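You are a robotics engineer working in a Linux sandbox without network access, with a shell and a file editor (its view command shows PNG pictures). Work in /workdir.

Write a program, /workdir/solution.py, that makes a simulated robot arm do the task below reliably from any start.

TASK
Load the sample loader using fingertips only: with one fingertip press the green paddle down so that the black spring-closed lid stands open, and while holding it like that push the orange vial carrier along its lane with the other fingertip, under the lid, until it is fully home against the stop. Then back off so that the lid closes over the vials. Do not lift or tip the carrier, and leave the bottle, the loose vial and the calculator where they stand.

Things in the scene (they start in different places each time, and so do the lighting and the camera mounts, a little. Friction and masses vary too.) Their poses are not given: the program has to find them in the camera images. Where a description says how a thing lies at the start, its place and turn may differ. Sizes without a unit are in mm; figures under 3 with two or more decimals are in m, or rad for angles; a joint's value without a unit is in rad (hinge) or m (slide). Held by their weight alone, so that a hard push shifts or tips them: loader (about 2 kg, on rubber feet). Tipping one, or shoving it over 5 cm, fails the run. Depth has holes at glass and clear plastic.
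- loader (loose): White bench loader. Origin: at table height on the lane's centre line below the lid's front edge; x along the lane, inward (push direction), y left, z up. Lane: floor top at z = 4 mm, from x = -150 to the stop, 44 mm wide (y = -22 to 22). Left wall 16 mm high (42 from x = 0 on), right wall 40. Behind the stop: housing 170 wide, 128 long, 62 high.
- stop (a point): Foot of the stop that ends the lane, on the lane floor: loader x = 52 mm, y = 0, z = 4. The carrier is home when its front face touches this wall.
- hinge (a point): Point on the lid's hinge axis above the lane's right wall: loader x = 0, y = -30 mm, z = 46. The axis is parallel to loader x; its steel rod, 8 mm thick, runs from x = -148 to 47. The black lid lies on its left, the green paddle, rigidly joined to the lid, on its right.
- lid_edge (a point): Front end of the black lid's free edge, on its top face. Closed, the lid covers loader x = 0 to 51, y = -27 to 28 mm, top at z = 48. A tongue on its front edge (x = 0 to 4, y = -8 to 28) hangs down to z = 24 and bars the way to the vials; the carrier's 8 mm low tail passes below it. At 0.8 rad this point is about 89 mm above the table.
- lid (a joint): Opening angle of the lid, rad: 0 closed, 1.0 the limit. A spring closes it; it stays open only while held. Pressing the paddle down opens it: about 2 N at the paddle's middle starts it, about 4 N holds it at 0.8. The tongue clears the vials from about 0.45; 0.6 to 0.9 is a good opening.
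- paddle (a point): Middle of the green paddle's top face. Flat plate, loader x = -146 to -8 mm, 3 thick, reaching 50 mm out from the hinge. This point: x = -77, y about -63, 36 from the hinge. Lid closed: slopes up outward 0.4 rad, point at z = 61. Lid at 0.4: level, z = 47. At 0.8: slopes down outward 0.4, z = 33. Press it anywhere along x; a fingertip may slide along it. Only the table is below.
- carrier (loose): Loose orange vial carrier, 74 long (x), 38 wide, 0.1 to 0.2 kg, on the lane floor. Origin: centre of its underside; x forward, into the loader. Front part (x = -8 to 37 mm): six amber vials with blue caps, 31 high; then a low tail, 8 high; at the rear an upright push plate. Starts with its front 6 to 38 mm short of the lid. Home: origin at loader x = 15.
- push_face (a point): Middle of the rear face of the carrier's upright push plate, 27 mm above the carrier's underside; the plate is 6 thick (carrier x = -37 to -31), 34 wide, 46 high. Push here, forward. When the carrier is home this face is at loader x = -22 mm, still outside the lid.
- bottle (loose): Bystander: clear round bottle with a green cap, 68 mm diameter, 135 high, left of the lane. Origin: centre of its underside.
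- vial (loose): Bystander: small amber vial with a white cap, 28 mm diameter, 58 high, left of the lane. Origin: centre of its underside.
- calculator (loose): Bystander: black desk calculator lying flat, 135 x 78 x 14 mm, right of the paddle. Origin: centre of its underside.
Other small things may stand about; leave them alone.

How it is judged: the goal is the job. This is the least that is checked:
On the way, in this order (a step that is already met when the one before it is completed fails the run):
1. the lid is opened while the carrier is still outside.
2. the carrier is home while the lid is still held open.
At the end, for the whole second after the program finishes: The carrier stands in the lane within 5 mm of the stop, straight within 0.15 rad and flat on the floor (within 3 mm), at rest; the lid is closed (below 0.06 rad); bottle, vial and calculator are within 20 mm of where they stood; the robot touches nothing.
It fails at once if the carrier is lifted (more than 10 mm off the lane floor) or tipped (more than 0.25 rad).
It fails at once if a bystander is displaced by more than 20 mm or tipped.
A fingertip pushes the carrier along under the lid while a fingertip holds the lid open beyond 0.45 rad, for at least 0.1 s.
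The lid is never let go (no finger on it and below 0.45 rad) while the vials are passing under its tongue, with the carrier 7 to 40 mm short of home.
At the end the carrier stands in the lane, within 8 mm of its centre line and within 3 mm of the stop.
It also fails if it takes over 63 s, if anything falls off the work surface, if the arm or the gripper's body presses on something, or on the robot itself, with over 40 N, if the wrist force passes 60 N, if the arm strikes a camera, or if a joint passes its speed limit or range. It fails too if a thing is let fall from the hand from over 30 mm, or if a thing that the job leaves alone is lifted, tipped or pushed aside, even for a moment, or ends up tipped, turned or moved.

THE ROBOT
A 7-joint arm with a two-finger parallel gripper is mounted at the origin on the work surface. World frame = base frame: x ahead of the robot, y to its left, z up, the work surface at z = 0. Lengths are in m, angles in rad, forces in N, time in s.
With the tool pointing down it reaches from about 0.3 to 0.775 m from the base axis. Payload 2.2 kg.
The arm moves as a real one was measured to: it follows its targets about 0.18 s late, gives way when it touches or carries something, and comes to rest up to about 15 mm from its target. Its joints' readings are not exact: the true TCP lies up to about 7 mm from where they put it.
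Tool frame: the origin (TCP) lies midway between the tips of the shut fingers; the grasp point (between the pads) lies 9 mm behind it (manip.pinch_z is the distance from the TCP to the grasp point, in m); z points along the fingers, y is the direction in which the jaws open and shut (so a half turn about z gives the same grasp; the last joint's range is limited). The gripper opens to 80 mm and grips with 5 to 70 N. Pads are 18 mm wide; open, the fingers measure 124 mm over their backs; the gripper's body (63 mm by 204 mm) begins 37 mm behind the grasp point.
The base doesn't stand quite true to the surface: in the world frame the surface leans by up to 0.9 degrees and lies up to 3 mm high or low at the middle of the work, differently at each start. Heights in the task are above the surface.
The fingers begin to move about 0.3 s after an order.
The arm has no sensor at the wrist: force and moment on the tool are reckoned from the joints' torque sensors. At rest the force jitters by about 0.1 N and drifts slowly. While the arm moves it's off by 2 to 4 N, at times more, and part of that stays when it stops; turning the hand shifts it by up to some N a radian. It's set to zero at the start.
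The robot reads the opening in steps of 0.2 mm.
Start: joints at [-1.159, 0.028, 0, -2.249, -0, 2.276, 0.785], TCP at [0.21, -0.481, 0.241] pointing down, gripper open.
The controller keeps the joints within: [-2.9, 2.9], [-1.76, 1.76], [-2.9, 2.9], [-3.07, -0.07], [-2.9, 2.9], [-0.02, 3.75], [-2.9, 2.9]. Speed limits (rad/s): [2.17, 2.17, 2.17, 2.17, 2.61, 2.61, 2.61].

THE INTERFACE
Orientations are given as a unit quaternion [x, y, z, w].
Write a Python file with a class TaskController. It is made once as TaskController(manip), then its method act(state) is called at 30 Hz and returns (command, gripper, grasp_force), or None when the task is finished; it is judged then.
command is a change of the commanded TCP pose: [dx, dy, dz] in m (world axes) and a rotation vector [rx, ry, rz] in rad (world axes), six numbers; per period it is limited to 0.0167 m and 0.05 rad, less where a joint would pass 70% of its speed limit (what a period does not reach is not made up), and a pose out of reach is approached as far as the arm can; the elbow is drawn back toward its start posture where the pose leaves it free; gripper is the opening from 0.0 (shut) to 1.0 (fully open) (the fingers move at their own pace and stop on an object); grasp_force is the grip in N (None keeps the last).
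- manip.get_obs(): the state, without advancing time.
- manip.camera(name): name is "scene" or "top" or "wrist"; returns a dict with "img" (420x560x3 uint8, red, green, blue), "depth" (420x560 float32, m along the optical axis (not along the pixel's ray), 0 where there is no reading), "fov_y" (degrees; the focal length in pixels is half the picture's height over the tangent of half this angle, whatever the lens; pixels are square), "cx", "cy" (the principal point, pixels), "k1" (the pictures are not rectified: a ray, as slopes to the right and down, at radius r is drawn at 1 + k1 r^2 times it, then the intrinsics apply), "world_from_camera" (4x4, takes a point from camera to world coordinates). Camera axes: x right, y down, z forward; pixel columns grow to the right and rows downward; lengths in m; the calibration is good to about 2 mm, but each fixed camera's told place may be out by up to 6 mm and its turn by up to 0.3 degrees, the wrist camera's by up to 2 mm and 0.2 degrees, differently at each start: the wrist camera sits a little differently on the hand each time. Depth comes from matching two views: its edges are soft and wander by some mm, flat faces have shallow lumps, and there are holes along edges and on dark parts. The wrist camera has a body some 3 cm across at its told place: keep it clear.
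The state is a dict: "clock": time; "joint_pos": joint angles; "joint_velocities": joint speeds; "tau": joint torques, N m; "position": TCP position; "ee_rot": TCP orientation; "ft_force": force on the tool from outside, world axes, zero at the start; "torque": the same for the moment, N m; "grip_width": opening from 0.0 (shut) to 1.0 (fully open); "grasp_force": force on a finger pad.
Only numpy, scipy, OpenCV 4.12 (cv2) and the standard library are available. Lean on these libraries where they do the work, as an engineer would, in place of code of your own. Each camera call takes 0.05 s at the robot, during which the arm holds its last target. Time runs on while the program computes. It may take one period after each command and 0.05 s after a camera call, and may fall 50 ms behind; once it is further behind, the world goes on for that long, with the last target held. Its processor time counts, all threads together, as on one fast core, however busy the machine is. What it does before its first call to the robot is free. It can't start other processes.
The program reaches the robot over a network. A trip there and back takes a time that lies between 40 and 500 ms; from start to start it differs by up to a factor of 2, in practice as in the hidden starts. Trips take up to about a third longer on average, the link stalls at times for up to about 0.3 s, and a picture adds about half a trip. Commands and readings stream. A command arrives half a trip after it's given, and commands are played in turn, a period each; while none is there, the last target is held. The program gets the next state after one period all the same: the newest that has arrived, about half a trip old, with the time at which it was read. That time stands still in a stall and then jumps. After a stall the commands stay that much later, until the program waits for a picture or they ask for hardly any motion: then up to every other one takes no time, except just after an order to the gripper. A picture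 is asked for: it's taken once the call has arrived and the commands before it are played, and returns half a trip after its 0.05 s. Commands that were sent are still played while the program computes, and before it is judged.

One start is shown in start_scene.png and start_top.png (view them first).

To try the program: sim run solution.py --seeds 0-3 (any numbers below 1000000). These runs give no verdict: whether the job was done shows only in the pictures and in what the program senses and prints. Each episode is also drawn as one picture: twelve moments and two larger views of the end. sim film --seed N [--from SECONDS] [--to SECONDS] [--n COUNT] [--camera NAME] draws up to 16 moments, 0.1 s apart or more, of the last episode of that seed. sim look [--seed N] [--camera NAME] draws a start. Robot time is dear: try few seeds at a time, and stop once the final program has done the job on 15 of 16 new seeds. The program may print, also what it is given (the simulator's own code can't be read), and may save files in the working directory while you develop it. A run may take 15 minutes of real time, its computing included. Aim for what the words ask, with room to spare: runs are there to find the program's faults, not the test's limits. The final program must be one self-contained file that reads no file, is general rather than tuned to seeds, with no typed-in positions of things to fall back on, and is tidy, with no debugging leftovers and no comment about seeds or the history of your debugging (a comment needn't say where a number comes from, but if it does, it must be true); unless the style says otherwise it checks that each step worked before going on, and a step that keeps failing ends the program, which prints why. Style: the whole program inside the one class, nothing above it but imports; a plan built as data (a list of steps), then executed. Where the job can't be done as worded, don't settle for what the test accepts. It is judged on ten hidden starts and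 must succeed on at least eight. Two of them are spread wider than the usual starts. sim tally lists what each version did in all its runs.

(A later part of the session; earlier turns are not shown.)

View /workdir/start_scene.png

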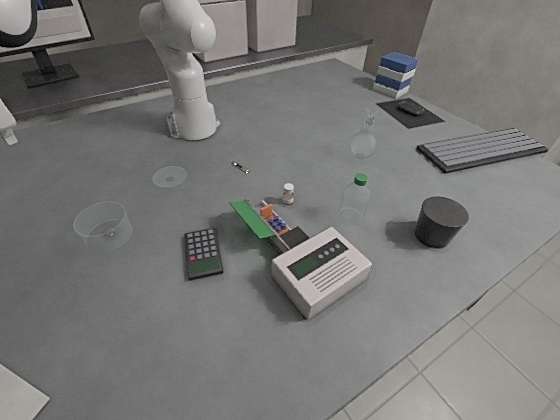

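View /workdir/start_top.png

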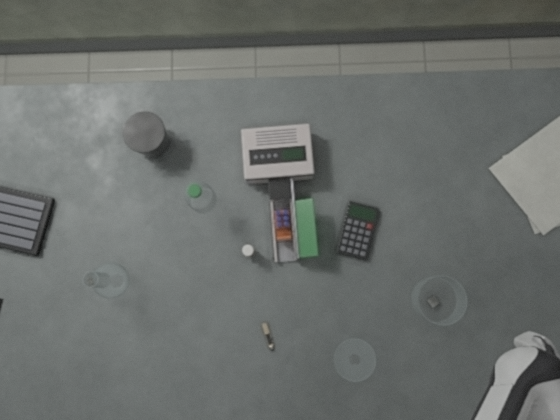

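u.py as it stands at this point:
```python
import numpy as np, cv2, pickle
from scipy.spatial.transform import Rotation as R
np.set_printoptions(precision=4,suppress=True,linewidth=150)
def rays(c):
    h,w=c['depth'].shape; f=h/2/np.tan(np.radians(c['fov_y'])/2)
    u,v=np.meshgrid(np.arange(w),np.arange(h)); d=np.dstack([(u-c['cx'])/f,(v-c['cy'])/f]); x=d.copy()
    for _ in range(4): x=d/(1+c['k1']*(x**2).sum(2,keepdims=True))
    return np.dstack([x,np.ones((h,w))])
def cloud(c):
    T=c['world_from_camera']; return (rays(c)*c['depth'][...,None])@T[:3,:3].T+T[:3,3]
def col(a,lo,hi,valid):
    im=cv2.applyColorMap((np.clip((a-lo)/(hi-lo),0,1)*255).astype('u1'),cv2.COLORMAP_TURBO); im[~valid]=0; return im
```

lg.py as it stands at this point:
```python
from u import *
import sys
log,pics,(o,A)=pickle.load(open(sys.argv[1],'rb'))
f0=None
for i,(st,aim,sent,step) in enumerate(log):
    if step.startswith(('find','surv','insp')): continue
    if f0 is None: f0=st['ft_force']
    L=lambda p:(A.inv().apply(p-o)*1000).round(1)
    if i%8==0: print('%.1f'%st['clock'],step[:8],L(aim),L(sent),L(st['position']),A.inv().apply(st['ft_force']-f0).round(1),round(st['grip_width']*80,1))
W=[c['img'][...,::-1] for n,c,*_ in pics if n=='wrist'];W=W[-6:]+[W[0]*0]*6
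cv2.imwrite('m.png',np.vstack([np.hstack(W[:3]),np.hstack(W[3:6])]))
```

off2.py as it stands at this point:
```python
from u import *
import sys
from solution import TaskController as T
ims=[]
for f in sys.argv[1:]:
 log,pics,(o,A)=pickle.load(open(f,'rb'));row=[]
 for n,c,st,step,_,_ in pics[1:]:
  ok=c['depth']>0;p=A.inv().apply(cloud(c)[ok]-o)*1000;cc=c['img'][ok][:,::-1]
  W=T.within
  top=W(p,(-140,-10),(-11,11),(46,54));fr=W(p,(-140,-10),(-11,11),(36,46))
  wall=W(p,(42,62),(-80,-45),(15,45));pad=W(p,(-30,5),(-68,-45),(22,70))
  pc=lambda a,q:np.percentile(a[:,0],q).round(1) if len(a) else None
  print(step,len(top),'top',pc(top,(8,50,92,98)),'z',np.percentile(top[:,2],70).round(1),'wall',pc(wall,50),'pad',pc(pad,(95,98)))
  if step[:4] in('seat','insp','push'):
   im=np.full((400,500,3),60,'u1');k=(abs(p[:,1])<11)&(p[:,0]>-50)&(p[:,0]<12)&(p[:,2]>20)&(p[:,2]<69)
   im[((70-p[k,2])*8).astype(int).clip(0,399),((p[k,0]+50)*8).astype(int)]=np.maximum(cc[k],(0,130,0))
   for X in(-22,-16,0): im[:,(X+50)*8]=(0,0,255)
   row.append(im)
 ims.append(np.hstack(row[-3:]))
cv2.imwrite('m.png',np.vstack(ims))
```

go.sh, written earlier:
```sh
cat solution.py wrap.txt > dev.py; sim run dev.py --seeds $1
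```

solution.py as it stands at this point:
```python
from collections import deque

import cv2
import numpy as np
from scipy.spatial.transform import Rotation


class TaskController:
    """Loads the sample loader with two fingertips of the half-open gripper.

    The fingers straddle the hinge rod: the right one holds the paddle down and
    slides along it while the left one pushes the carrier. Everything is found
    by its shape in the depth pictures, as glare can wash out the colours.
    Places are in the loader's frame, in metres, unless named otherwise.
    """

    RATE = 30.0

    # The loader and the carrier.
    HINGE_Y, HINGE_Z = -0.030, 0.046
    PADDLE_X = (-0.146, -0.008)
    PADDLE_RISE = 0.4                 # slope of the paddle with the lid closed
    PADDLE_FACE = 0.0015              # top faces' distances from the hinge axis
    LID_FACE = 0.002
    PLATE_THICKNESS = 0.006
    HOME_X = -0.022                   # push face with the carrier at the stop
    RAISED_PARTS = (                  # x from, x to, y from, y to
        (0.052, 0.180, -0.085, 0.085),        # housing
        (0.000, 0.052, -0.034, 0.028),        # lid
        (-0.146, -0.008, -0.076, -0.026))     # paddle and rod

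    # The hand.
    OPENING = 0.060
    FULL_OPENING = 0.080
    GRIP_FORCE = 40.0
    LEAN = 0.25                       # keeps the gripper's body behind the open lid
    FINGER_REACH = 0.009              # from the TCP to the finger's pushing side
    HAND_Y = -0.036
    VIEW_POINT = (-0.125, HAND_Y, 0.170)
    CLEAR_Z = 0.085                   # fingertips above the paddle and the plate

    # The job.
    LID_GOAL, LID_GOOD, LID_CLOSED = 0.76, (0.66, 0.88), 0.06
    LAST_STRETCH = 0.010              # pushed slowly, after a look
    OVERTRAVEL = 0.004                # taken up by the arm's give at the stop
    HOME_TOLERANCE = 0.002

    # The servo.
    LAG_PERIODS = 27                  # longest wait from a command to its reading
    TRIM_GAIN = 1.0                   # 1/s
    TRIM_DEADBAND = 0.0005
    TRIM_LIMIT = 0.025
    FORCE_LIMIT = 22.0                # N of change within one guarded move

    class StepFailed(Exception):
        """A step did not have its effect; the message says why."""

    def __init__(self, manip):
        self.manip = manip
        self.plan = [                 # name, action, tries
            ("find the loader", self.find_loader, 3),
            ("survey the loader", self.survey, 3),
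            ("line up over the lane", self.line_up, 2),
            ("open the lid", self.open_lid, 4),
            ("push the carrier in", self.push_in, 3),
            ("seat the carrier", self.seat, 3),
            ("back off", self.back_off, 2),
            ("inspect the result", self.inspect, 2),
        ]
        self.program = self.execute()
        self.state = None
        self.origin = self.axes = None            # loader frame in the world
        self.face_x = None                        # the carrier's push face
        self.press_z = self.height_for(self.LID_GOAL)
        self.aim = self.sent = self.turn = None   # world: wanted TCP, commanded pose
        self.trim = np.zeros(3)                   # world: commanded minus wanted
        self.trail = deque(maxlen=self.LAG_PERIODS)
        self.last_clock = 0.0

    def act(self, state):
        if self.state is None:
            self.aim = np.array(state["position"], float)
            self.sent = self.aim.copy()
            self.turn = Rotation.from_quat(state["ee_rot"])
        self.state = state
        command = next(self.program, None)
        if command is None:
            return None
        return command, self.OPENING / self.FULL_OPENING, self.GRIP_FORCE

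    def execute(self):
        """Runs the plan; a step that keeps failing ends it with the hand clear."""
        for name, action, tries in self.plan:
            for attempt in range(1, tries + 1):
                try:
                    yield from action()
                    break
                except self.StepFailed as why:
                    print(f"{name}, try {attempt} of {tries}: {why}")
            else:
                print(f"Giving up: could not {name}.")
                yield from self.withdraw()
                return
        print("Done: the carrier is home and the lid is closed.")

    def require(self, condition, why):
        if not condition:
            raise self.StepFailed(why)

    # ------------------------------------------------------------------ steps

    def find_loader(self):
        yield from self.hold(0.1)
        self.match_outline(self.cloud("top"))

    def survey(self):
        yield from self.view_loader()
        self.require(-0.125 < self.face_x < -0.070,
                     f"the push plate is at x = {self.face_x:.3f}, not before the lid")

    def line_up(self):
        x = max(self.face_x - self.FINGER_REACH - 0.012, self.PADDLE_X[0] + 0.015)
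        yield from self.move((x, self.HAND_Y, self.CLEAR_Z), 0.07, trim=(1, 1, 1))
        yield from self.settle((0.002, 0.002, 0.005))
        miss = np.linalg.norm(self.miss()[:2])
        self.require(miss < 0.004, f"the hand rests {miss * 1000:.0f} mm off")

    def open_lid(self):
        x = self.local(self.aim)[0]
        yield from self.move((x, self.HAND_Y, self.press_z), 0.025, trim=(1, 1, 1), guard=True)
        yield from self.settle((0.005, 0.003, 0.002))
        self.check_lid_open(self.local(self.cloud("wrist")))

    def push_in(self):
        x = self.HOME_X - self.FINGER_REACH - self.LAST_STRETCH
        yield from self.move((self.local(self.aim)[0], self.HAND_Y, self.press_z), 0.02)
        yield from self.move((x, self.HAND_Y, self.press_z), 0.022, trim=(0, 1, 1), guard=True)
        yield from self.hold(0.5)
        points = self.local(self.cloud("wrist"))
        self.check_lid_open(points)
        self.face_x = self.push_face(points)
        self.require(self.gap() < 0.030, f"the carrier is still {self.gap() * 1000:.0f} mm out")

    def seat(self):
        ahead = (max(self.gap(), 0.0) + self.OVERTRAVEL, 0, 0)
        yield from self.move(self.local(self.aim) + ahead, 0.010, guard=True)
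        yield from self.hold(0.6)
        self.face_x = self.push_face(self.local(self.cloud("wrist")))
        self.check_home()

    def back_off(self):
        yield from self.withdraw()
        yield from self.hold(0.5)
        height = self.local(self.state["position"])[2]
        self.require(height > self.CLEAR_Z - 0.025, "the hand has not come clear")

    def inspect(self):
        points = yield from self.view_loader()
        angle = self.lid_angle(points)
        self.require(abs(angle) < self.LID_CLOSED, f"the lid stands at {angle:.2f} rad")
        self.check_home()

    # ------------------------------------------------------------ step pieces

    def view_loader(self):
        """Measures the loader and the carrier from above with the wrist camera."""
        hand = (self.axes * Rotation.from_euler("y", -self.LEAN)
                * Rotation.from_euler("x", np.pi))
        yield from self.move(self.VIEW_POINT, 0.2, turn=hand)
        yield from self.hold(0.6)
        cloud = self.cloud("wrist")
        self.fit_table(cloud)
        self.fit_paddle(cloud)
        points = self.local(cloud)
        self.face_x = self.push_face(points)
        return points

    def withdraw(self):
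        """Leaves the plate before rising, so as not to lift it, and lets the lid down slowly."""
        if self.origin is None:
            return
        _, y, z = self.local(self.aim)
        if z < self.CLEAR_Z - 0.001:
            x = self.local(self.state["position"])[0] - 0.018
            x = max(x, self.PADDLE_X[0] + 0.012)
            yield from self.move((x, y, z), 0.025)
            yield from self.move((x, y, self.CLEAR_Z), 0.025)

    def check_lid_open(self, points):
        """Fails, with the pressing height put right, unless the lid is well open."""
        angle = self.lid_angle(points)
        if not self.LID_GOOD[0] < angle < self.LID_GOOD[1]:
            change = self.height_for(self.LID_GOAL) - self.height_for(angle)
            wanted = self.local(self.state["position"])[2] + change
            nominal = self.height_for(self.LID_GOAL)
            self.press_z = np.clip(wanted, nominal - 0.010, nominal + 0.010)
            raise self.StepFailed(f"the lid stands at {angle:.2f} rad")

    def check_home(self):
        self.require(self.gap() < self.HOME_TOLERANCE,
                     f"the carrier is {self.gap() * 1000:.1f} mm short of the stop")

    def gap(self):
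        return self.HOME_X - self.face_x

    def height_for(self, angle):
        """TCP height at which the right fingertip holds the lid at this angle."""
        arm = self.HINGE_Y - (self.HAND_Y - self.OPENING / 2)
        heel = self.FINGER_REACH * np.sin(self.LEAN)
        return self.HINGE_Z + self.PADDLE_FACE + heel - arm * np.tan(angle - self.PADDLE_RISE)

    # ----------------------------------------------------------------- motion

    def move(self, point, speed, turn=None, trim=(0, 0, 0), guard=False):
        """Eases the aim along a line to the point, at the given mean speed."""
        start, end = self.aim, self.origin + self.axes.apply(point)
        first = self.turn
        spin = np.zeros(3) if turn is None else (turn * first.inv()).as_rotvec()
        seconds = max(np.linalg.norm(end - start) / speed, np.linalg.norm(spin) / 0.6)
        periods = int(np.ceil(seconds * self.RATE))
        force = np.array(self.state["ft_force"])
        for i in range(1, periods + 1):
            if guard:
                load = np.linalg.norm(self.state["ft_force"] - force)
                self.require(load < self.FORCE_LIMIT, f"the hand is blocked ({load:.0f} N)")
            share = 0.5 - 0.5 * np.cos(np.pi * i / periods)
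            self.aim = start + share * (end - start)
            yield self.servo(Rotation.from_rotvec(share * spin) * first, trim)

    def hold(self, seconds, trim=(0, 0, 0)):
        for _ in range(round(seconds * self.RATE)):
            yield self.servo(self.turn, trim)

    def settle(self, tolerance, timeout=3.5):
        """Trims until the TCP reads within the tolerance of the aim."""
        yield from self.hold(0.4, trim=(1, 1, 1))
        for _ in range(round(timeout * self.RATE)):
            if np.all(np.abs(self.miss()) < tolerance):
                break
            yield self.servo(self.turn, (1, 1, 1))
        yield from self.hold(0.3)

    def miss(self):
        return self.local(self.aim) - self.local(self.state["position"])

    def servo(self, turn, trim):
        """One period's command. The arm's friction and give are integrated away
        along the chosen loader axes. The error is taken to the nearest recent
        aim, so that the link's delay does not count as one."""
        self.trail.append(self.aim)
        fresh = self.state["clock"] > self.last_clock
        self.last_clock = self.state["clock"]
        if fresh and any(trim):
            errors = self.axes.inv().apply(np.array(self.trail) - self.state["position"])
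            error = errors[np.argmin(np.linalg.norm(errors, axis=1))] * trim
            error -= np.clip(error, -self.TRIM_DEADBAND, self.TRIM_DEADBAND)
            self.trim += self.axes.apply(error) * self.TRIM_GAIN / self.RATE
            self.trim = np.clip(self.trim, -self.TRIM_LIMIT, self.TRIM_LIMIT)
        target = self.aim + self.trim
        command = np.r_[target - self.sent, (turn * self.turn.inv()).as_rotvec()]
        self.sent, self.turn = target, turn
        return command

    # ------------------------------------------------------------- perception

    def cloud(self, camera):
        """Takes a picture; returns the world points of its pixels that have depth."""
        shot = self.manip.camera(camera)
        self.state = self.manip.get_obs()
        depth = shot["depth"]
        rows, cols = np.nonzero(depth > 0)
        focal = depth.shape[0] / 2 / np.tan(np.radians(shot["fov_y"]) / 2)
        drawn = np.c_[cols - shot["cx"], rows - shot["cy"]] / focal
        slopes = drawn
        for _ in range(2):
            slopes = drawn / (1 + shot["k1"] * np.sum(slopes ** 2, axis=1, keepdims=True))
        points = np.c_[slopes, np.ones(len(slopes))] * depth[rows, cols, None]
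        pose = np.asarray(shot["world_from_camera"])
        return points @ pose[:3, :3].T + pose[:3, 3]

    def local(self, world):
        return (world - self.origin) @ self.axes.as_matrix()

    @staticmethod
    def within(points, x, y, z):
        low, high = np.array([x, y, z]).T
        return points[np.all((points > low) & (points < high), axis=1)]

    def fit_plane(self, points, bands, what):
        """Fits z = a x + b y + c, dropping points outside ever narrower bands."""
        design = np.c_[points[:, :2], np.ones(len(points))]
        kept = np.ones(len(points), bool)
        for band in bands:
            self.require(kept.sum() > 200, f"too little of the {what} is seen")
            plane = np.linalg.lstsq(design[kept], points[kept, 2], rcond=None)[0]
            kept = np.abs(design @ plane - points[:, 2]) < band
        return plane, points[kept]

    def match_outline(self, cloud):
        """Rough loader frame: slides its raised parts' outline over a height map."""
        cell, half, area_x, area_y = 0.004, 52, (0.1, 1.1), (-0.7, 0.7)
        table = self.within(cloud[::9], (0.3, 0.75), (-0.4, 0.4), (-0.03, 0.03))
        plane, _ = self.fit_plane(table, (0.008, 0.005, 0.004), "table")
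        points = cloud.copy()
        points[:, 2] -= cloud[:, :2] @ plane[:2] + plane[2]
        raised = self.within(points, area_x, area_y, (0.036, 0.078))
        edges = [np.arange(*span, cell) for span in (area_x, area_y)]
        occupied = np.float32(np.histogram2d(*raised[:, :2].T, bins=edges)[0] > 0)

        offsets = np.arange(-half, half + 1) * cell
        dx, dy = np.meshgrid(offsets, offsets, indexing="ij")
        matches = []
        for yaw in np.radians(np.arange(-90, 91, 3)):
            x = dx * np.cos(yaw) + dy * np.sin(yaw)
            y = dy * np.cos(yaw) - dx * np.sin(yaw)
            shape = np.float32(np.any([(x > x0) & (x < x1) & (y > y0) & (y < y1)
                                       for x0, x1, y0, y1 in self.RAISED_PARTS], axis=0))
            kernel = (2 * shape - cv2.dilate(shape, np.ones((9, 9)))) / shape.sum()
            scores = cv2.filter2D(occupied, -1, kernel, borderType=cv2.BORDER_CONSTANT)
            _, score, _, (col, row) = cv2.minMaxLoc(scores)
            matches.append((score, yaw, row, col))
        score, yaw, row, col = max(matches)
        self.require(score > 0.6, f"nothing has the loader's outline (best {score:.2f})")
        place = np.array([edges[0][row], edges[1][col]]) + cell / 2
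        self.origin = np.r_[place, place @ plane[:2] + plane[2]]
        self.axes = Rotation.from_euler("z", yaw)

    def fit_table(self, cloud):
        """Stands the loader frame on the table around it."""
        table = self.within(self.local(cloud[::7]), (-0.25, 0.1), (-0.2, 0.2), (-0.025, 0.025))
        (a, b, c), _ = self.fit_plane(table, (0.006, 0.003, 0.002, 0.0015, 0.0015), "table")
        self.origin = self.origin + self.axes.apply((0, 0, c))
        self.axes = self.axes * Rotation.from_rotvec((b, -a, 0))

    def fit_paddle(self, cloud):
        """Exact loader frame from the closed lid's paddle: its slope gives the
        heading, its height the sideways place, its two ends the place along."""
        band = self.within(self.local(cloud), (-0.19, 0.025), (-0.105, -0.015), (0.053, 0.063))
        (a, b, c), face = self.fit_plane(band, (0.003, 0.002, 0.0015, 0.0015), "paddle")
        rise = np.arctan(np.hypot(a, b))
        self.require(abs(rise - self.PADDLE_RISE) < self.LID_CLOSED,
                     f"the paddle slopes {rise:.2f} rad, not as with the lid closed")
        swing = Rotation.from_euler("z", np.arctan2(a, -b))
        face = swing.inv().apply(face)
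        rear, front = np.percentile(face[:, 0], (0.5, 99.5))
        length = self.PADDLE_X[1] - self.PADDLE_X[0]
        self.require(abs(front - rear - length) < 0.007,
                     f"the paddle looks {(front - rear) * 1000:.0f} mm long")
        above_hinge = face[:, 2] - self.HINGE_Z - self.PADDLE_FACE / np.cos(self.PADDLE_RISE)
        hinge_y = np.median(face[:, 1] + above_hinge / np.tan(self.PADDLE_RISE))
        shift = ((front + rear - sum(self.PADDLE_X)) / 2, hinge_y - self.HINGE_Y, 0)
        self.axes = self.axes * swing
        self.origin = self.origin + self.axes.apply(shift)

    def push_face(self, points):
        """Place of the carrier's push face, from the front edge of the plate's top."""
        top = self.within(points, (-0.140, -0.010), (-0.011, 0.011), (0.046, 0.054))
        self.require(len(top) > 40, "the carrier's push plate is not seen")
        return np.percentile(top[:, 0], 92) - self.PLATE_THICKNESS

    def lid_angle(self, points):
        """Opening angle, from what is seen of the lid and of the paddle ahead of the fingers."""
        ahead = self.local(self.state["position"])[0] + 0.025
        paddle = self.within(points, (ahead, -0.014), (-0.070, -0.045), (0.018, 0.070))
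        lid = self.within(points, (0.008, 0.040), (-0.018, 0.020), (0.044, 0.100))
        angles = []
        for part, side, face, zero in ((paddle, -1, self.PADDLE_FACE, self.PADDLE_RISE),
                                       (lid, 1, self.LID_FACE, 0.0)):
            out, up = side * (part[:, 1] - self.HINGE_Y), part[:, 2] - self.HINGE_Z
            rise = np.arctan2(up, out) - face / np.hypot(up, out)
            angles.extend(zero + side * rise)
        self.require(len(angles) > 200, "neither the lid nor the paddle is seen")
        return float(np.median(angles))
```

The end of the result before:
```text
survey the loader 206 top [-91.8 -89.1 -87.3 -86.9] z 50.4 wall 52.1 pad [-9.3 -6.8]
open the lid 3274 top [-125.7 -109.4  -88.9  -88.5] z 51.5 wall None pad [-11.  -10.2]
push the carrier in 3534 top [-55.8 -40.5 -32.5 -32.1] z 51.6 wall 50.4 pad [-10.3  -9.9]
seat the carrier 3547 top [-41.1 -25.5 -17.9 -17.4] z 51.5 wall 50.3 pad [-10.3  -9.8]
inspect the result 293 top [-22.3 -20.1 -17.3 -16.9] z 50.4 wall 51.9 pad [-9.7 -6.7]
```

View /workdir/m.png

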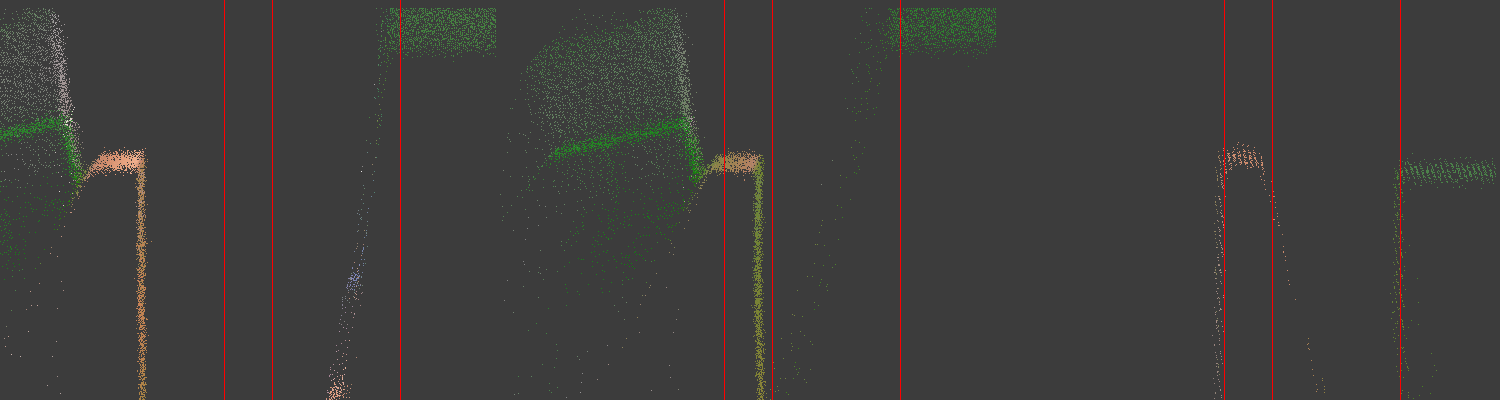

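```bash
cd /workdir; cat > ed.py <<'E'
s=open('solution.py').read()
def rep(a,b):
    global s
    assert s.count(a)==1,a
    s=s.replace(a,b)
def between(a,b,new):
    global s
    i=s.index(a); j=s.index(b,i) if b else len(s)
    s=s[:i]+new+s[j:]
rep('''    PADDLE_FACE = 0.0015              # top faces' distances from the hinge axis
    LID_FACE = 0.002
''','''    PADDLE_FACE = 0.0015              # its top face's distance from the hinge axis
    HOUSING_X = 0.052                 # the housing's front wall
''')
rep("CLEAR_Z = 0.085 ","CLEAR_Z = 0.090 ")
rep("    HOME_TOLERANCE = 0.002\n","""    SEATED_GAP, FINAL_GAP = 0.0012, 0.0025    # as seen close up, and from the view point
    BACK_STEP = 0.012
""")
rep("FORCE_LIMIT = 22.0","FORCE_LIMIT = 18.0")
rep('''            ("back off", self.back_off, 2),
''','''            ("back off from the carrier", self.back_off, 3),
            ("let the lid close", self.rise, 2),
''')
rep('''        self.press_z = self''','''        self.seated_x = None                      # the TCP with the carrier at the stop
        self.press_z = self''')
rep("self.check_lid_open(self.local(self.cloud(\"wrist\")))","self.check_lid_open(self.close_look())")
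between("    def push_in(self):","    # ------------------------------------------------------------ step pieces",'''    def push_in(self):
        start = self.local(self.aim)[0]
        end = self.HOME_X - self.FINGER_REACH - self.LAST_STRETCH
        yield from self.move((start, self.HAND_Y, self.press_z), 0.02)
        yield from self.move((end, self.HAND_Y, self.press_z), 0.024, trim=(0, 1, 1), guard=True)
        yield from self.hold(0.5)
        points = self.close_look()
        self.check_lid_open(points)
        self.face_x = self.push_face(points)
        self.check_gap(0.035)

    def seat(self):
        ahead = (max(self.HOME_X - self.face_x, 0.0) + self.OVERTRAVEL, 0, 0)
        yield from self.move(self.local(self.aim) + ahead, 0.012, guard=True)
        yield from self.hold(0.6)
        self.face_x = self.push_face(self.close_look())
        self.seated_x = self.local(self.state["position"])[0]
        self.check_gap(self.SEATED_GAP)

    def back_off(self):
        """Parts the finger from the plate, which it could otherwise lift on rising."""
        yield from self.retreat()
        parted = self.seated_x - self.local(self.state["position"])[0]
        self.require(parted > 0.004, f"the finger is only {parted * 1000:.0f} mm off the plate")

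    def rise(self):
        """Lets the paddle up slowly, so that the lid does not slam."""
        x, y, _ = self.local(self.aim)
        yield from self.move((x, y, self.CLEAR_Z + 0.010), 0.025, trim=(0, 1, 0))
        yield from self.hold(0.6, trim=(0, 1, 1))
        height = self.local(self.state["position"])[2]
        self.require(height > self.CLEAR_Z - 0.018, "the hand has not come clear of the paddle")

    def inspect(self):
        points = yield from self.view_loader()
        angle = self.lid_angle(points)
        self.require(abs(angle) < self.LID_CLOSED, f"the lid stands at {angle:.2f} rad")
        self.check_gap(self.FINAL_GAP)

''')
between("    def withdraw(self):","    def check_lid_open",'''    def close_look(self):
        """Wrist picture in the loader frame, tied lengthwise to the housing when that is in view."""
        points = self.local(self.cloud("wrist"))
        wall = self.within(points, (0.044, 0.060), (-0.080, -0.045), (0.010, 0.045))
        if len(wall) > 200:
            points[:, 0] += self.HOUSING_X - np.median(wall[:, 0])
        return points

    def retreat(self):
        """Slides back along the paddle. The arm trails its command, so that
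        lead is reversed as well."""
        lead = (self.local(self.sent) - self.local(self.state["position"]))[0]
        x, y, z = self.local(self.aim)
        x -= self.BACK_STEP + np.clip(lead + 0.008, 0.0, 0.030)
        yield from self.move((max(x, self.PADDLE_X[0] + 0.015), y, z), 0.025)
        yield from self.hold(0.9)

    def withdraw(self):
        """After a failure: takes the fingers out of the loader if they are in it."""
        if self.origin is not None and self.local(self.aim)[2] < self.CLEAR_Z - 0.001:
            yield from self.retreat()
            x, y, _ = self.local(self.aim)
            yield from self.move((x, y, self.VIEW_POINT[2]), 0.035)

''')
between("    def check_home(self):","    def height_for",'''    def check_gap(self, limit):
        gap = self.HOME_X - self.face_x
        self.require(gap < limit, f"the carrier is {gap * 1000:.1f} mm short of the stop")

''')
rep('''at the given mean speed."""''','''at about the given mean speed.
        A guarded move that meets too much force goes back to its start and fails."""''')
rep("periods = int(np.ceil(seconds * self.RATE))","periods = round((seconds + 0.3) * self.RATE)")
between("            if guard:\n","            share =",'''            load = np.linalg.norm(self.state["ft_force"] - force)
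            if guard and load > self.FORCE_LIMIT:
                yield from self.move(self.local(start), 0.04)
                yield from self.hold(0.9)
                raise self.StepFailed(f"the hand was blocked ({load:.0f} N)")
''')
rep("self.VIEW_POINT, 0.2, turn","self.VIEW_POINT, 0.16, turn")
rep("top[:, 0], 92)","top[:, 0], 96)")
between("    def lid_angle(self",None,'''    def lid_angle(self, points):
        """Opening angle, from the slope of the lid or of the paddle ahead of the
        fingers, whichever is better seen."""
        ahead = self.local(self.state["position"])[0] + 0.025
        paddle = self.within(points, (ahead, -0.014), (-0.069, -0.042), (0.018, 0.070))
        lid = self.within(points, (0.008, 0.040), (-0.020, 0.002), (0.044, 0.100))
        face, level = (paddle, self.PADDLE_RISE) if len(paddle) > len(lid) else (lid, 0.0)
        (_, slope, _), _ = self.fit_plane(face, (0.004, 0.002, 0.0015), "lid")
        return level + np.arctan(slope)
''')
rep('''        self.require(abs(front - rear - length) < 0.007,
                     f"the paddle looks {(front - rear) * 1000:.0f} mm long")
''','')
rep('''        self.origin = self.origin + self.axes.apply(shift)
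''','''        self.origin = self.origin + self.axes.apply(shift)
        self.require(abs(front - rear - length) < 0.007,
                     f"the paddle looks {(front - rear) * 1000:.0f} mm long")
''')
open('solution.py','w').write(s)
E
python3 ed.py; cat > off3.py <<'E'
from u import *
import sys
from solution import TaskController as T
log,pics,(o,A)=pickle.load(open(sys.argv[1],'rb'))
class M:
    def camera(_,n): return pics[_.i][1]
    def get_obs(_): return pics[_.i][2]
m=M();t=T(m);t.origin,t.axes=o,A
for m.i in range(1,len(pics)):
    p=t.close_look();print(pics[m.i][3],t.lid_angle(p),t.push_face(p))
E
python3 off3.py d/r_521_-141.pkl; sh go.sh 10-12
```

```text
survey the loader 0.002571378043653705 -0.09305095115924664
open the lid 0.7060469886546814 -0.09465000390072073
push the carrier in 0.7250671551583187 -0.03663404517747333
seat the carrier 0.7301535129212404 -0.021920677264763183
inspect the result 0.004132971415499176 -0.02299106443310312
seed 10: ran (30.92 s, 0.42 s of it while the program computed)
  peaks (forces smoothed over 0.04 s; joint_speed as a share of its limit): {'wrist_N': 10.72, 'joint_speed': 0.26}
  printed:
       5.6 survey the loader: o [0.606 0.052 0.004] yaw -0.235 shift [2.1 6.6 0. ] 0.026
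       5.6 survey the loader: face -95.5 tcp [-132.8  -41.9  168.4]
       12.2 open the lid: lid 0.767 tcp [-116.4  -36.7   36.7]
       16.8 push the carrier in: lid 0.794 tcp [-47.6 -34.7  36.8]
       16.8 push the carrier in: face -38.7 tcp [-47.6 -34.7  36.8]
       19.8 seat the carrier: face -21.9 tcp [-30.4 -35.3  36.8]
    back off from the carrier, try 1 of 3: the finger is only 3 mm off the plate
       29.5 inspect the result: o [0.606 0.051 0.004] yaw -0.238 shift [ 0.1 -0.4 -0. ] -0.002
       29.5 inspect the result: face -23.0 tcp [-111.7  -36.6  164.3]
       29.5 inspect the result: lid 0.003 tcp [-111.7  -36.6  164.3]
    Done: the carrier is home and the lid is closed.
    /workdir/d/r_605_51.pkl
seed 11: ran (29.31 s, 0.36 s of it while the program computed)
  peaks (forces smoothed over 0.04 s; joint_speed as a share of its limit): {'wrist_N': 8.32, 'joint_speed': 0.26}
  printed:
       5.3 survey the loader: o [ 0.622 -0.005  0.003] yaw -0.323 shift [ 8.9 -0.1 -0. ] -0.009
       5.3 survey the loader: face -107.1 tcp [-135.5  -41.3  167.6]
       12.0 open the lid: lid 0.676 tcp [-128.4  -36.4   36.9]
       17.1 push the carrier in: lid 0.700 tcp [-45.2 -35.5  36.1]
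       17.1 push the carrier in: face -37.4 tcp [-45.2 -35.5  36.1]
       20.0 seat the carrier: face -21.7 tcp [-28.9 -35.8  36. ]
       27.8 inspect the result: o [ 0.622 -0.005  0.003] yaw -0.322 shift [-0.2  0.2  0. ] 0.002
       27.8 inspect the result: face -23.5 tcp [-111.1  -36.8  163.7]
       27.8 inspect the result: lid -0.002 tcp [-111.1  -36.8  163.7]
    Done: the carrier is home and the lid is closed.
    /workdir/d/r_622_-4.pkl
seed 12: ran (30.26 s, 0.35 s of it while the program computed)
  peaks (forces smoothed over 0.04 s; joint_speed as a share of its limit): {'wrist_N': 10.73, 'joint_speed': 0.26}
  printed:
       5.3 survey the loader: o [0.596 0.031 0.008] yaw -0.219 shift [ 2.4 -2.1 -0. ] -0.010
       5.3 survey the loader: face -100.9 tcp [-128.3  -39.1  165.1]
       11.8 open the lid: lid 0.660 tcp [-121.5  -36.8   36.9]
       16.5 push the carrier in: lid 0.680 tcp [-47.1 -35.   36.5]
       16.5 push the carrier in: face -37.4 tcp [-47.1 -35.   36.5]
       19.3 seat the carrier: face -22.2 tcp [-31.4 -35.6  36.5]
    back off from the carrier, try 1 of 3: the finger is only 4 mm off the plate
       28.8 inspect the result: o [0.596 0.032 0.007] yaw -0.219 shift [-0.1  0.6 -0. ] 0.000
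       28.8 inspect the result: face -24.1 tcp [-111.4  -36.5  164. ]
       28.8 inspect the result: lid -0.002 tcp [-111.4  -36.5  164. ]
    Done: the carrier is home and the lid is closed.
    /workdir/d/r_595_31.pkl
seed 10 drawn, picture: /workdir/pics/film_7_10.png
seed 11 drawn, picture: /workdir/pics/film_7_11.png
seed 12 drawn, picture: /workdir/pics/film_7_12.png
3 run
```

```bash
cd /workdir; python3 lg.py d/r_595_31.pkl | tail -42; python3 off2.py d/r_595_31.pkl d/r_622_-4.pkl d/r_605_51.pkl; sim film --seed 12 --from 9 --to 27 --n 12 --camera wrist
```

View /workdir/m.png

```text
15.4 push the [-42.3 -36.   36.2] [-35.9 -34.1  30.2] [-53.8 -34.8  37.6] [-3.9 -0.1  4.3] 59.9
15.7 push the [-41.  -36.   36.2] [-34.6 -34.3  30. ] [-49.7 -35.   37.3] [-5.2  1.2  5.7] 59.9
16.0 push the [-41.  -36.   36.2] [-34.6 -34.3  30. ] [-47.4 -35.1  36.9] [-6.2 -0.6  3.9] 59.9
16.2 push the [-41.  -36.   36.2] [-34.6 -34.3  30. ] [-47.1 -35.   36.5] [-6.  -0.9  4.7] 59.9
16.8 seat the [-40.1 -36.   36.2] [-33.7 -34.3  30. ] [-47.1 -35.   36.5] [-5.9 -0.8  5. ] 59.9
17.0 seat the [-37.5 -36.   36.2] [-31.1 -34.3  30. ] [-46.7 -35.   36.6] [-5.6 -1.3  4. ] 59.9
17.3 seat the [-33.7 -36.   36.2] [-27.3 -34.3  30. ] [-44.6 -35.2  36.6] [-5.4 -2.2  1.9] 59.9
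17.6 seat the [-29.5 -36.   36.2] [-23.1 -34.3  30. ] [-41.1 -35.4  36.6] [-3.9 -2.   4. ] 59.9
17.8 seat the [-25.6 -36.   36.2] [-19.2 -34.3  30. ] [-36.9 -35.6  36.5] [-5.3 -1.   3.8] 59.9
18.1 seat the [-22.8 -36.   36.2] [-16.4 -34.3  30. ] [-32.9 -35.7  36.5] [-5.5 -0.8  4.1] 59.9
18.4 seat the [-21.7 -36.   36.2] [-15.3 -34.3  30. ] [-31.6 -35.6  36.5] [-7.6 -1.1  7. ] 60.1
18.6 seat the [-21.6 -36.   36.2] [-15.2 -34.3  30. ] [-31.5 -35.6  36.5] [-8.5 -2.   7.5] 60.1
18.9 seat the [-21.6 -36.   36.2] [-15.2 -34.3  30. ] [-31.4 -35.6  36.5] [-8.1 -2.   7.8] 60.1
19.4 back off [-22.5 -36.   36.2] [-16.1 -34.3  30. ] [-31.4 -35.6  36.5] [-8.2 -1.7  7.9] 60.1
19.7 back off [-26.9 -36.   36.2] [-20.5 -34.3  30. ] [-31.4 -35.6  36.5] [-8.  -1.7  8. ] 60.1
20.0 back off [-34.4 -36.   36.2] [-28.  -34.3  30. ] [-31.4 -35.6  36.5] [-7.9 -1.9  7.7] 60.1
20.2 back off [-43.  -36.   36.2] [-36.6 -34.3  30. ] [-31.6 -35.6  36.4] [-5.  -0.7  6.9] 60.1
20.5 back off [-50.9 -36.   36.2] [-44.5 -34.3  30. ] [-32.1 -35.6  36.1] [0.5 0.2 4.4] 59.9
20.8 back off [-56.2 -36.   36.2] [-49.8 -34.3  30. ] [-32.8 -35.3  36. ] [ 3.9 -0.3  2.9] 60.1
21.0 back off [-57.8 -36.   36.2] [-51.4 -34.3  30. ] [-33.5 -35.1  36. ] [ 5.3 -1.4  2.5] 60.1
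21.3 back off [-57.8 -36.   36.2] [-51.4 -34.3  30. ] [-35.1 -34.7  35.3] [ 6.  -1.5  3. ] 60.1
21.6 back off [-57.8 -36.   36.2] [-51.4 -34.3  30. ] [-35.3 -34.7  35.3] [ 6.4 -1.8  3.1] 60.1
21.8 back off [-57.8 -36.   36.2] [-51.4 -34.3  30. ] [-35.3 -34.7  35.3] [ 6.2 -1.7  3.2] 60.1
22.1 back off [-59.7 -36.   36.2] [-53.3 -34.3  30. ] [-35.3 -34.7  35.3] [ 6.4 -1.3  3. ] 60.1
22.4 back off [-65.8 -36.   36.2] [-59.4 -34.3  30. ] [-35.8 -34.6  35.1] [ 5.7 -0.6  3. ] 60.1
22.6 back off [-69.8 -36.   36.2] [-63.4 -34.3  30. ] [-39.3 -34.   33.5] [ 6.6 -2.7  2.3] 60.1
22.9 back off [-69.8 -36.   36.2] [-63.4 -34.3  30. ] [-43.9 -33.6  32.1] [ 5.5 -2.   4.1] 60.1
23.2 back off [-69.8 -36.   36.2] [-63.4 -34.3  30. ] [-45.6 -33.7  32.1] [ 5.  -2.9  4. ] 59.9
23.4 back off [-69.8 -36.   36.2] [-63.4 -34.3  30. ] [-45.6 -33.8  32.3] [ 5.2 -3.   3.9] 59.9
23.7 let the  [-69.8 -36.   36.5] [-63.4 -34.5  30.3] [-45.6 -33.8  32.3] [ 5.5 -2.7  3.6] 59.9
24.0 let the  [-69.8 -36.   39.2] [-63.4 -35.   33. ] [-45.5 -33.8  32.3] [ 5.9 -2.3  3.1] 59.9
24.2 let the  [-69.8 -36.   44.3] [-63.4 -35.4  38.1] [-45.5 -34.2  33.6] [ 5.  -1.2  2.9] 60.1
24.5 let the  [-69.8 -36.   51.5] [-63.4 -35.6  45.3] [-45.4 -35.1  37.2] [ 6.6 -2.   2.9] 60.1
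24.8 let the  [-69.8 -36.   60. ] [-63.4 -35.6  53.8] [-46.3 -35.5  42.3] [ 4.9 -0.1  4.2] 60.1
25.0 let the  [-69.8 -36.   69.3] [-63.4 -35.7  63.1] [-47.9 -34.8  49.3] [ 5.1 -1.1  1.6] 59.9
25.3 let the  [-69.8 -36.   78.4] [-63.4 -36.2  72.2] [-50.7 -32.6  56.7] [ 1.9 -1.1 -0.6] 59.9
25.6 let the  [-69.8 -36.   86.7] [-63.4 -37.3  80.5] [-52.  -30.9  64.9] [1.5 3.1 1.2] 59.9
25.8 let the  [-69.8 -36.   93.3] [-63.4 -38.1  87.1] [-54.6 -33.7  71.2] [ 0.3  1.8 -0.3] 59.9
26.1 let the  [-69.8 -36.   97.9] [-63.4 -38.4  91.7] [-54.8 -34.7  78.3] [1.3 1.2 0.5] 59.9
26.4 let the  [-69.8 -36.   99.9] [-63.4 -38.6  93.7] [-55.1 -34.9  84.2] [ 1.7 -1.6  1.1] 59.9
26.6 let the  [-69.8 -36.  100. ] [-63.4 -38.8  94.4] [-55.4 -34.9  87.2] [ 1.5 -0.4  1. ] 59.9
26.9 let the  [-69.8 -36.  100. ] [-63.4 -38.9  96.1] [-55.7 -34.9  88. ] [ 0.8 -0.2  0.6] 59.9
survey the loader 241 top [-99.7 -97.2 -94.9 -94.8] z 50.5 wall None pad [-9.2 -6.2]
open the lid 2722 top [-126.7 -102.5  -97.6  -97.2] z 50.5 wall None pad [-18.  -17.3]
push the carrier in 2797 top [-56.  -39.2 -33.6 -33.2] z 50.3 wall 50.0 pad [-10.5 -10.1]
seat the carrier 2813 top [-40.7 -24.  -18.4 -17.9] z 50.5 wall 50.1 pad [-10.3  -9.9]
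inspect the result 263 top [-23.3 -21.2 -18.8 -18.1] z 50.2 wall 51.4 pad [-9.6 -7.4]
survey the loader 227 top [-105.5 -103.2 -101.2 -100.9] z 50.3 wall None pad [-9.4 -5.4]
open the lid 2913 top [-137.  -110.2 -103.7 -103.3] z 50.6 wall None pad [-23.3 -22.9]
push the carrier in 3486 top [-56.9 -41.7 -33.9 -33.2] z 51.9 wall 49.9 pad [-10.4 -10. ]
seat the carrier 3620 top [-40.7 -25.6 -18.  -17.4] z 51.8 wall 50.1 pad [-9.9 -9.5]
inspect the result 272 top [-22.9 -20.5 -18.  -17.5] z 50.0 wall 51.1 pad [-9.5 -6.7]
survey the loader 212 top [-94.4 -92.  -89.7 -89.2] z 50.6 wall 51.7 pad [-9.1 -6.4]
open the lid 3994 top [-126.5 -111.5  -92.4  -92. ] z 51.6 wall None pad [-12.  -11.2]
push the carrier in 3914 top [-58.  -43.2 -34.7 -34.3] z 51.5 wall 50.2 pad [-10.7 -10.3]
seat the carrier 3815 top [-41.  -26.1 -18.  -17.5] z 51.4 wall 50.3 pad [-10.4  -9.9]
inspect the result 287 top [-22.  -19.9 -17.2 -16.8] z 50.4 wall 52.1 pad [-9.1 -6.6]
picture: /workdir/pics/part_0_12.png
```

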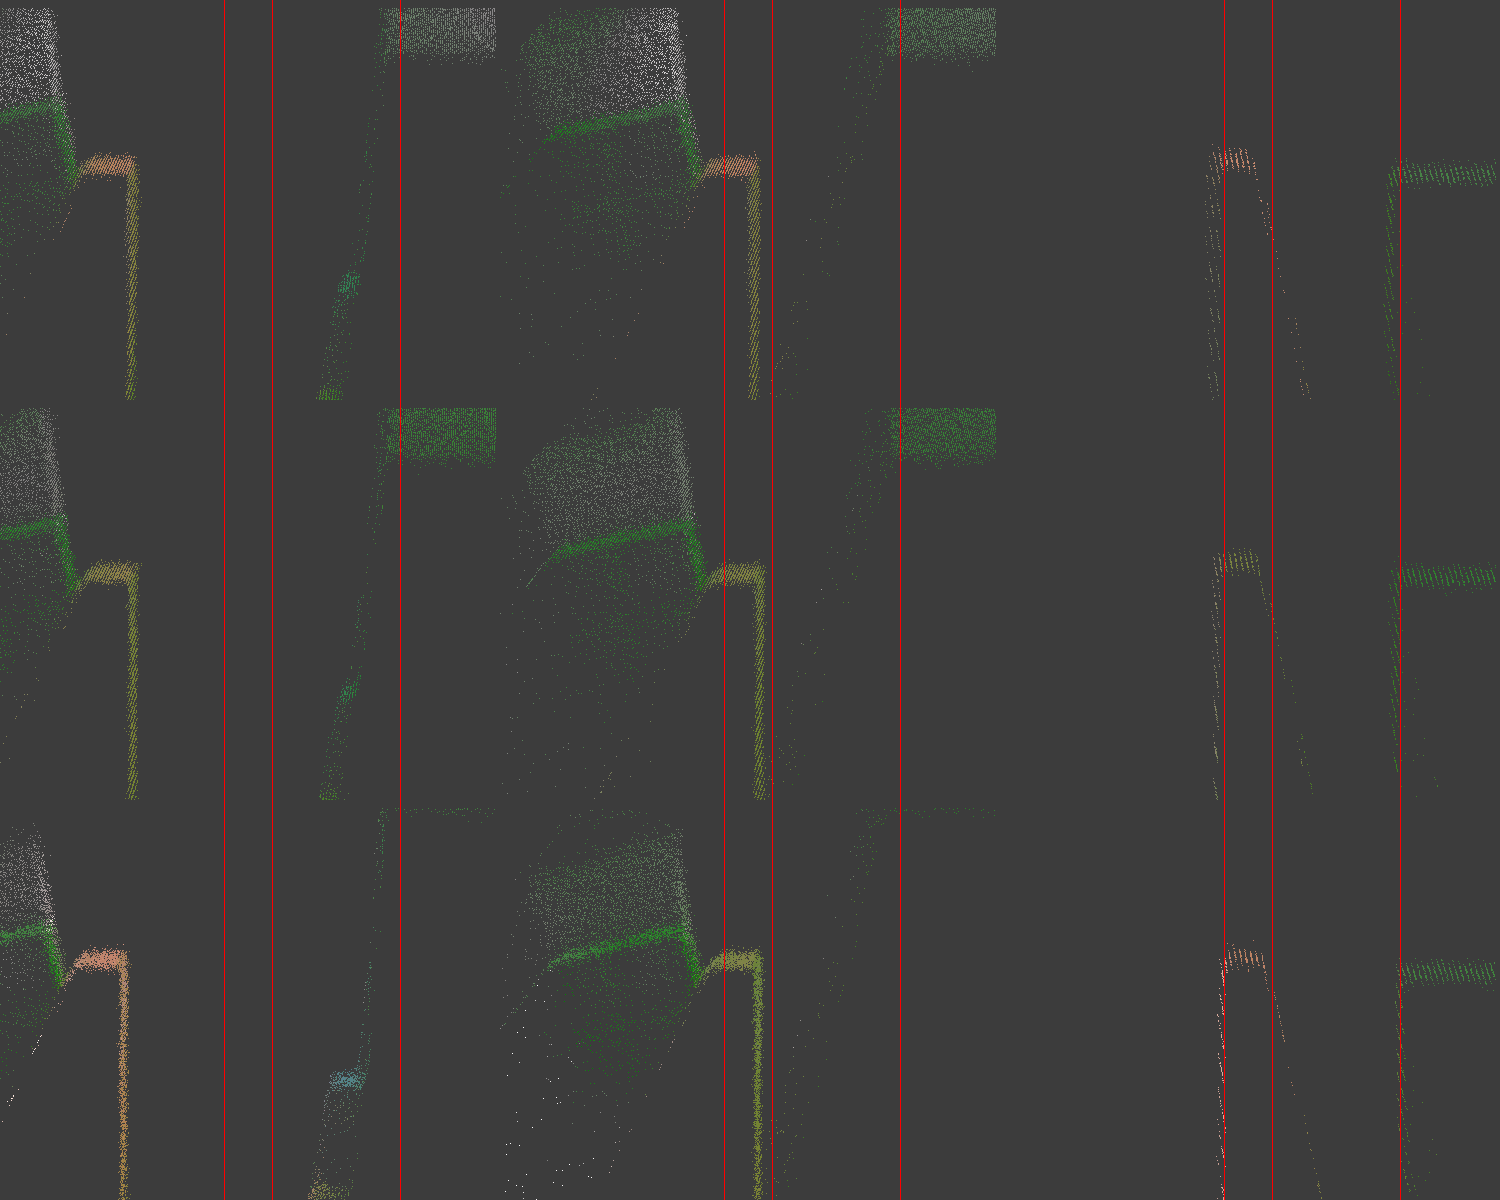

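```bash
cd /workdir; cat > ed2.py <<'E'
exec(open('ed.py').read().split("rep('''    PADDLE_FACE")[0])
rep("0.76, (0.66, 0.88)","0.78, (0.65, 0.88)")
rep("    SEATED_GAP, FINAL_GAP = 0.0012, 0.0025    # as seen close up, and from the view point\n    BACK_STEP = 0.012\n",
"    SEATED_GAP, FINAL_GAP = 0.0012, 0.002     # as seen close up, and from the view point\n    BACK_STEP = 0.012                 # also the lead that the arm needs to slide backward\n    BACK_LIFT = 0.003                 # the hand sags as it slides backward\n")
rep('''        x -= self.BACK_STEP + np.clip(lead + 0.008, 0.0, 0.030)
        yield from self.move((max(x, self.PADDLE_X[0] + 0.015), y, z), 0.025)
''','''        x -= self.BACK_STEP + np.clip(lead + self.BACK_STEP, 0.0, 0.035)
        yield from self.move((max(x, self.REARMOST_X), y, z + self.BACK_LIFT), 0.025)
''')
rep("- 0.012, self.PADDLE_X[0] + 0.015)","- 0.012, self.REARMOST_X)")
rep("    VIEW_POINT =","    REARMOST_X = -0.131               # the right fingertip is still on the paddle\n    VIEW_POINT =")
rep('''        self.check_gap(self.FINAL_GAP)
''','''        # From here the plate's rear face and the lid's tongue both face the camera.
        plate = self.within(points, (self.face_x - 0.005, self.face_x + 0.004),
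                            (-0.012, 0.012), (0.028, 0.044))
        tongue = self.within(points, (-0.005, 0.005), (-0.005, 0.024), (0.028, 0.044))
        self.require(min(len(plate), len(tongue)) > 30, "the plate or the tongue is not seen")
        self.face_x = np.median(plate[:, 0]) - np.median(tongue[:, 0])
        self.check_gap(self.FINAL_GAP)
        print(f"Carrier {(self.HOME_X - self.face_x) * 1000:.1f} mm from the stop, "
              f"lid at {angle:.2f} rad.")
''')
rep('''        self.check_gap(self.SEATED_GAP)
''','''        self.check_gap(self.SEATED_GAP)
        print(f"Carrier seated with the lid held at {self.lid_angle(points):.2f} rad.")
''')
rep('''        self.face_x = self.push_face(self.close_look())
''','''        points = self.close_look()
        angle = self.lid_angle(points)
        self.face_x = self.push_face(points)
''')
rep("{self.lid_angle(points):.2f}","{angle:.2f}")
open('solution.py','w').write(s)
E
python3 ed2.py; sh go.sh 1
```

View /workdir/pics/part_0_12.png

```text
seed 1: ran (29.97 s, 0.27 s of it while the program computed)
  peaks (forces smoothed over 0.04 s; joint_speed as a share of its limit): {'wrist_N': 7.95, 'joint_speed': 0.24}
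  printed:
       6.1 survey the loader: o [0.626 0.215 0.005] yaw 0.322 shift [ 5.1 -8.7 -0. ] 0.008
       6.1 survey the loader: face -102.2 tcp [-136.6  -27.7  164.1]
       13.0 open the lid: lid 0.687 tcp [-123.   -37.4   36.4]
       17.9 push the carrier in: lid 0.721 tcp [-44.8 -35.4  35.6]
       17.9 push the carrier in: face -36.2 tcp [-44.8 -35.4  35.6]
       20.6 seat the carrier: lid 0.720 tcp [-30.3 -35.6  35.5]
       20.6 seat the carrier: face -21.9 tcp [-30.3 -35.6  35.5]
    Carrier seated with the lid held at 0.72 rad.
       28.5 inspect the result: o [0.626 0.215 0.004] yaw 0.322 shift [-0.  -0.5  0. ] 0.000
       28.5 inspect the result: face -23.8 tcp [-109.9  -33.9  163.7]
       28.5 inspect the result: lid -0.001 tcp [-109.9  -33.9  163.7]
    Carrier 0.6 mm from the stop, lid at -0.00 rad.
    Done: the carrier is home and the lid is closed.
    /workdir/d/r_625_215.pkl
seed 1 drawn, picture: /workdir/pics/film_8_1.png
1 run
```

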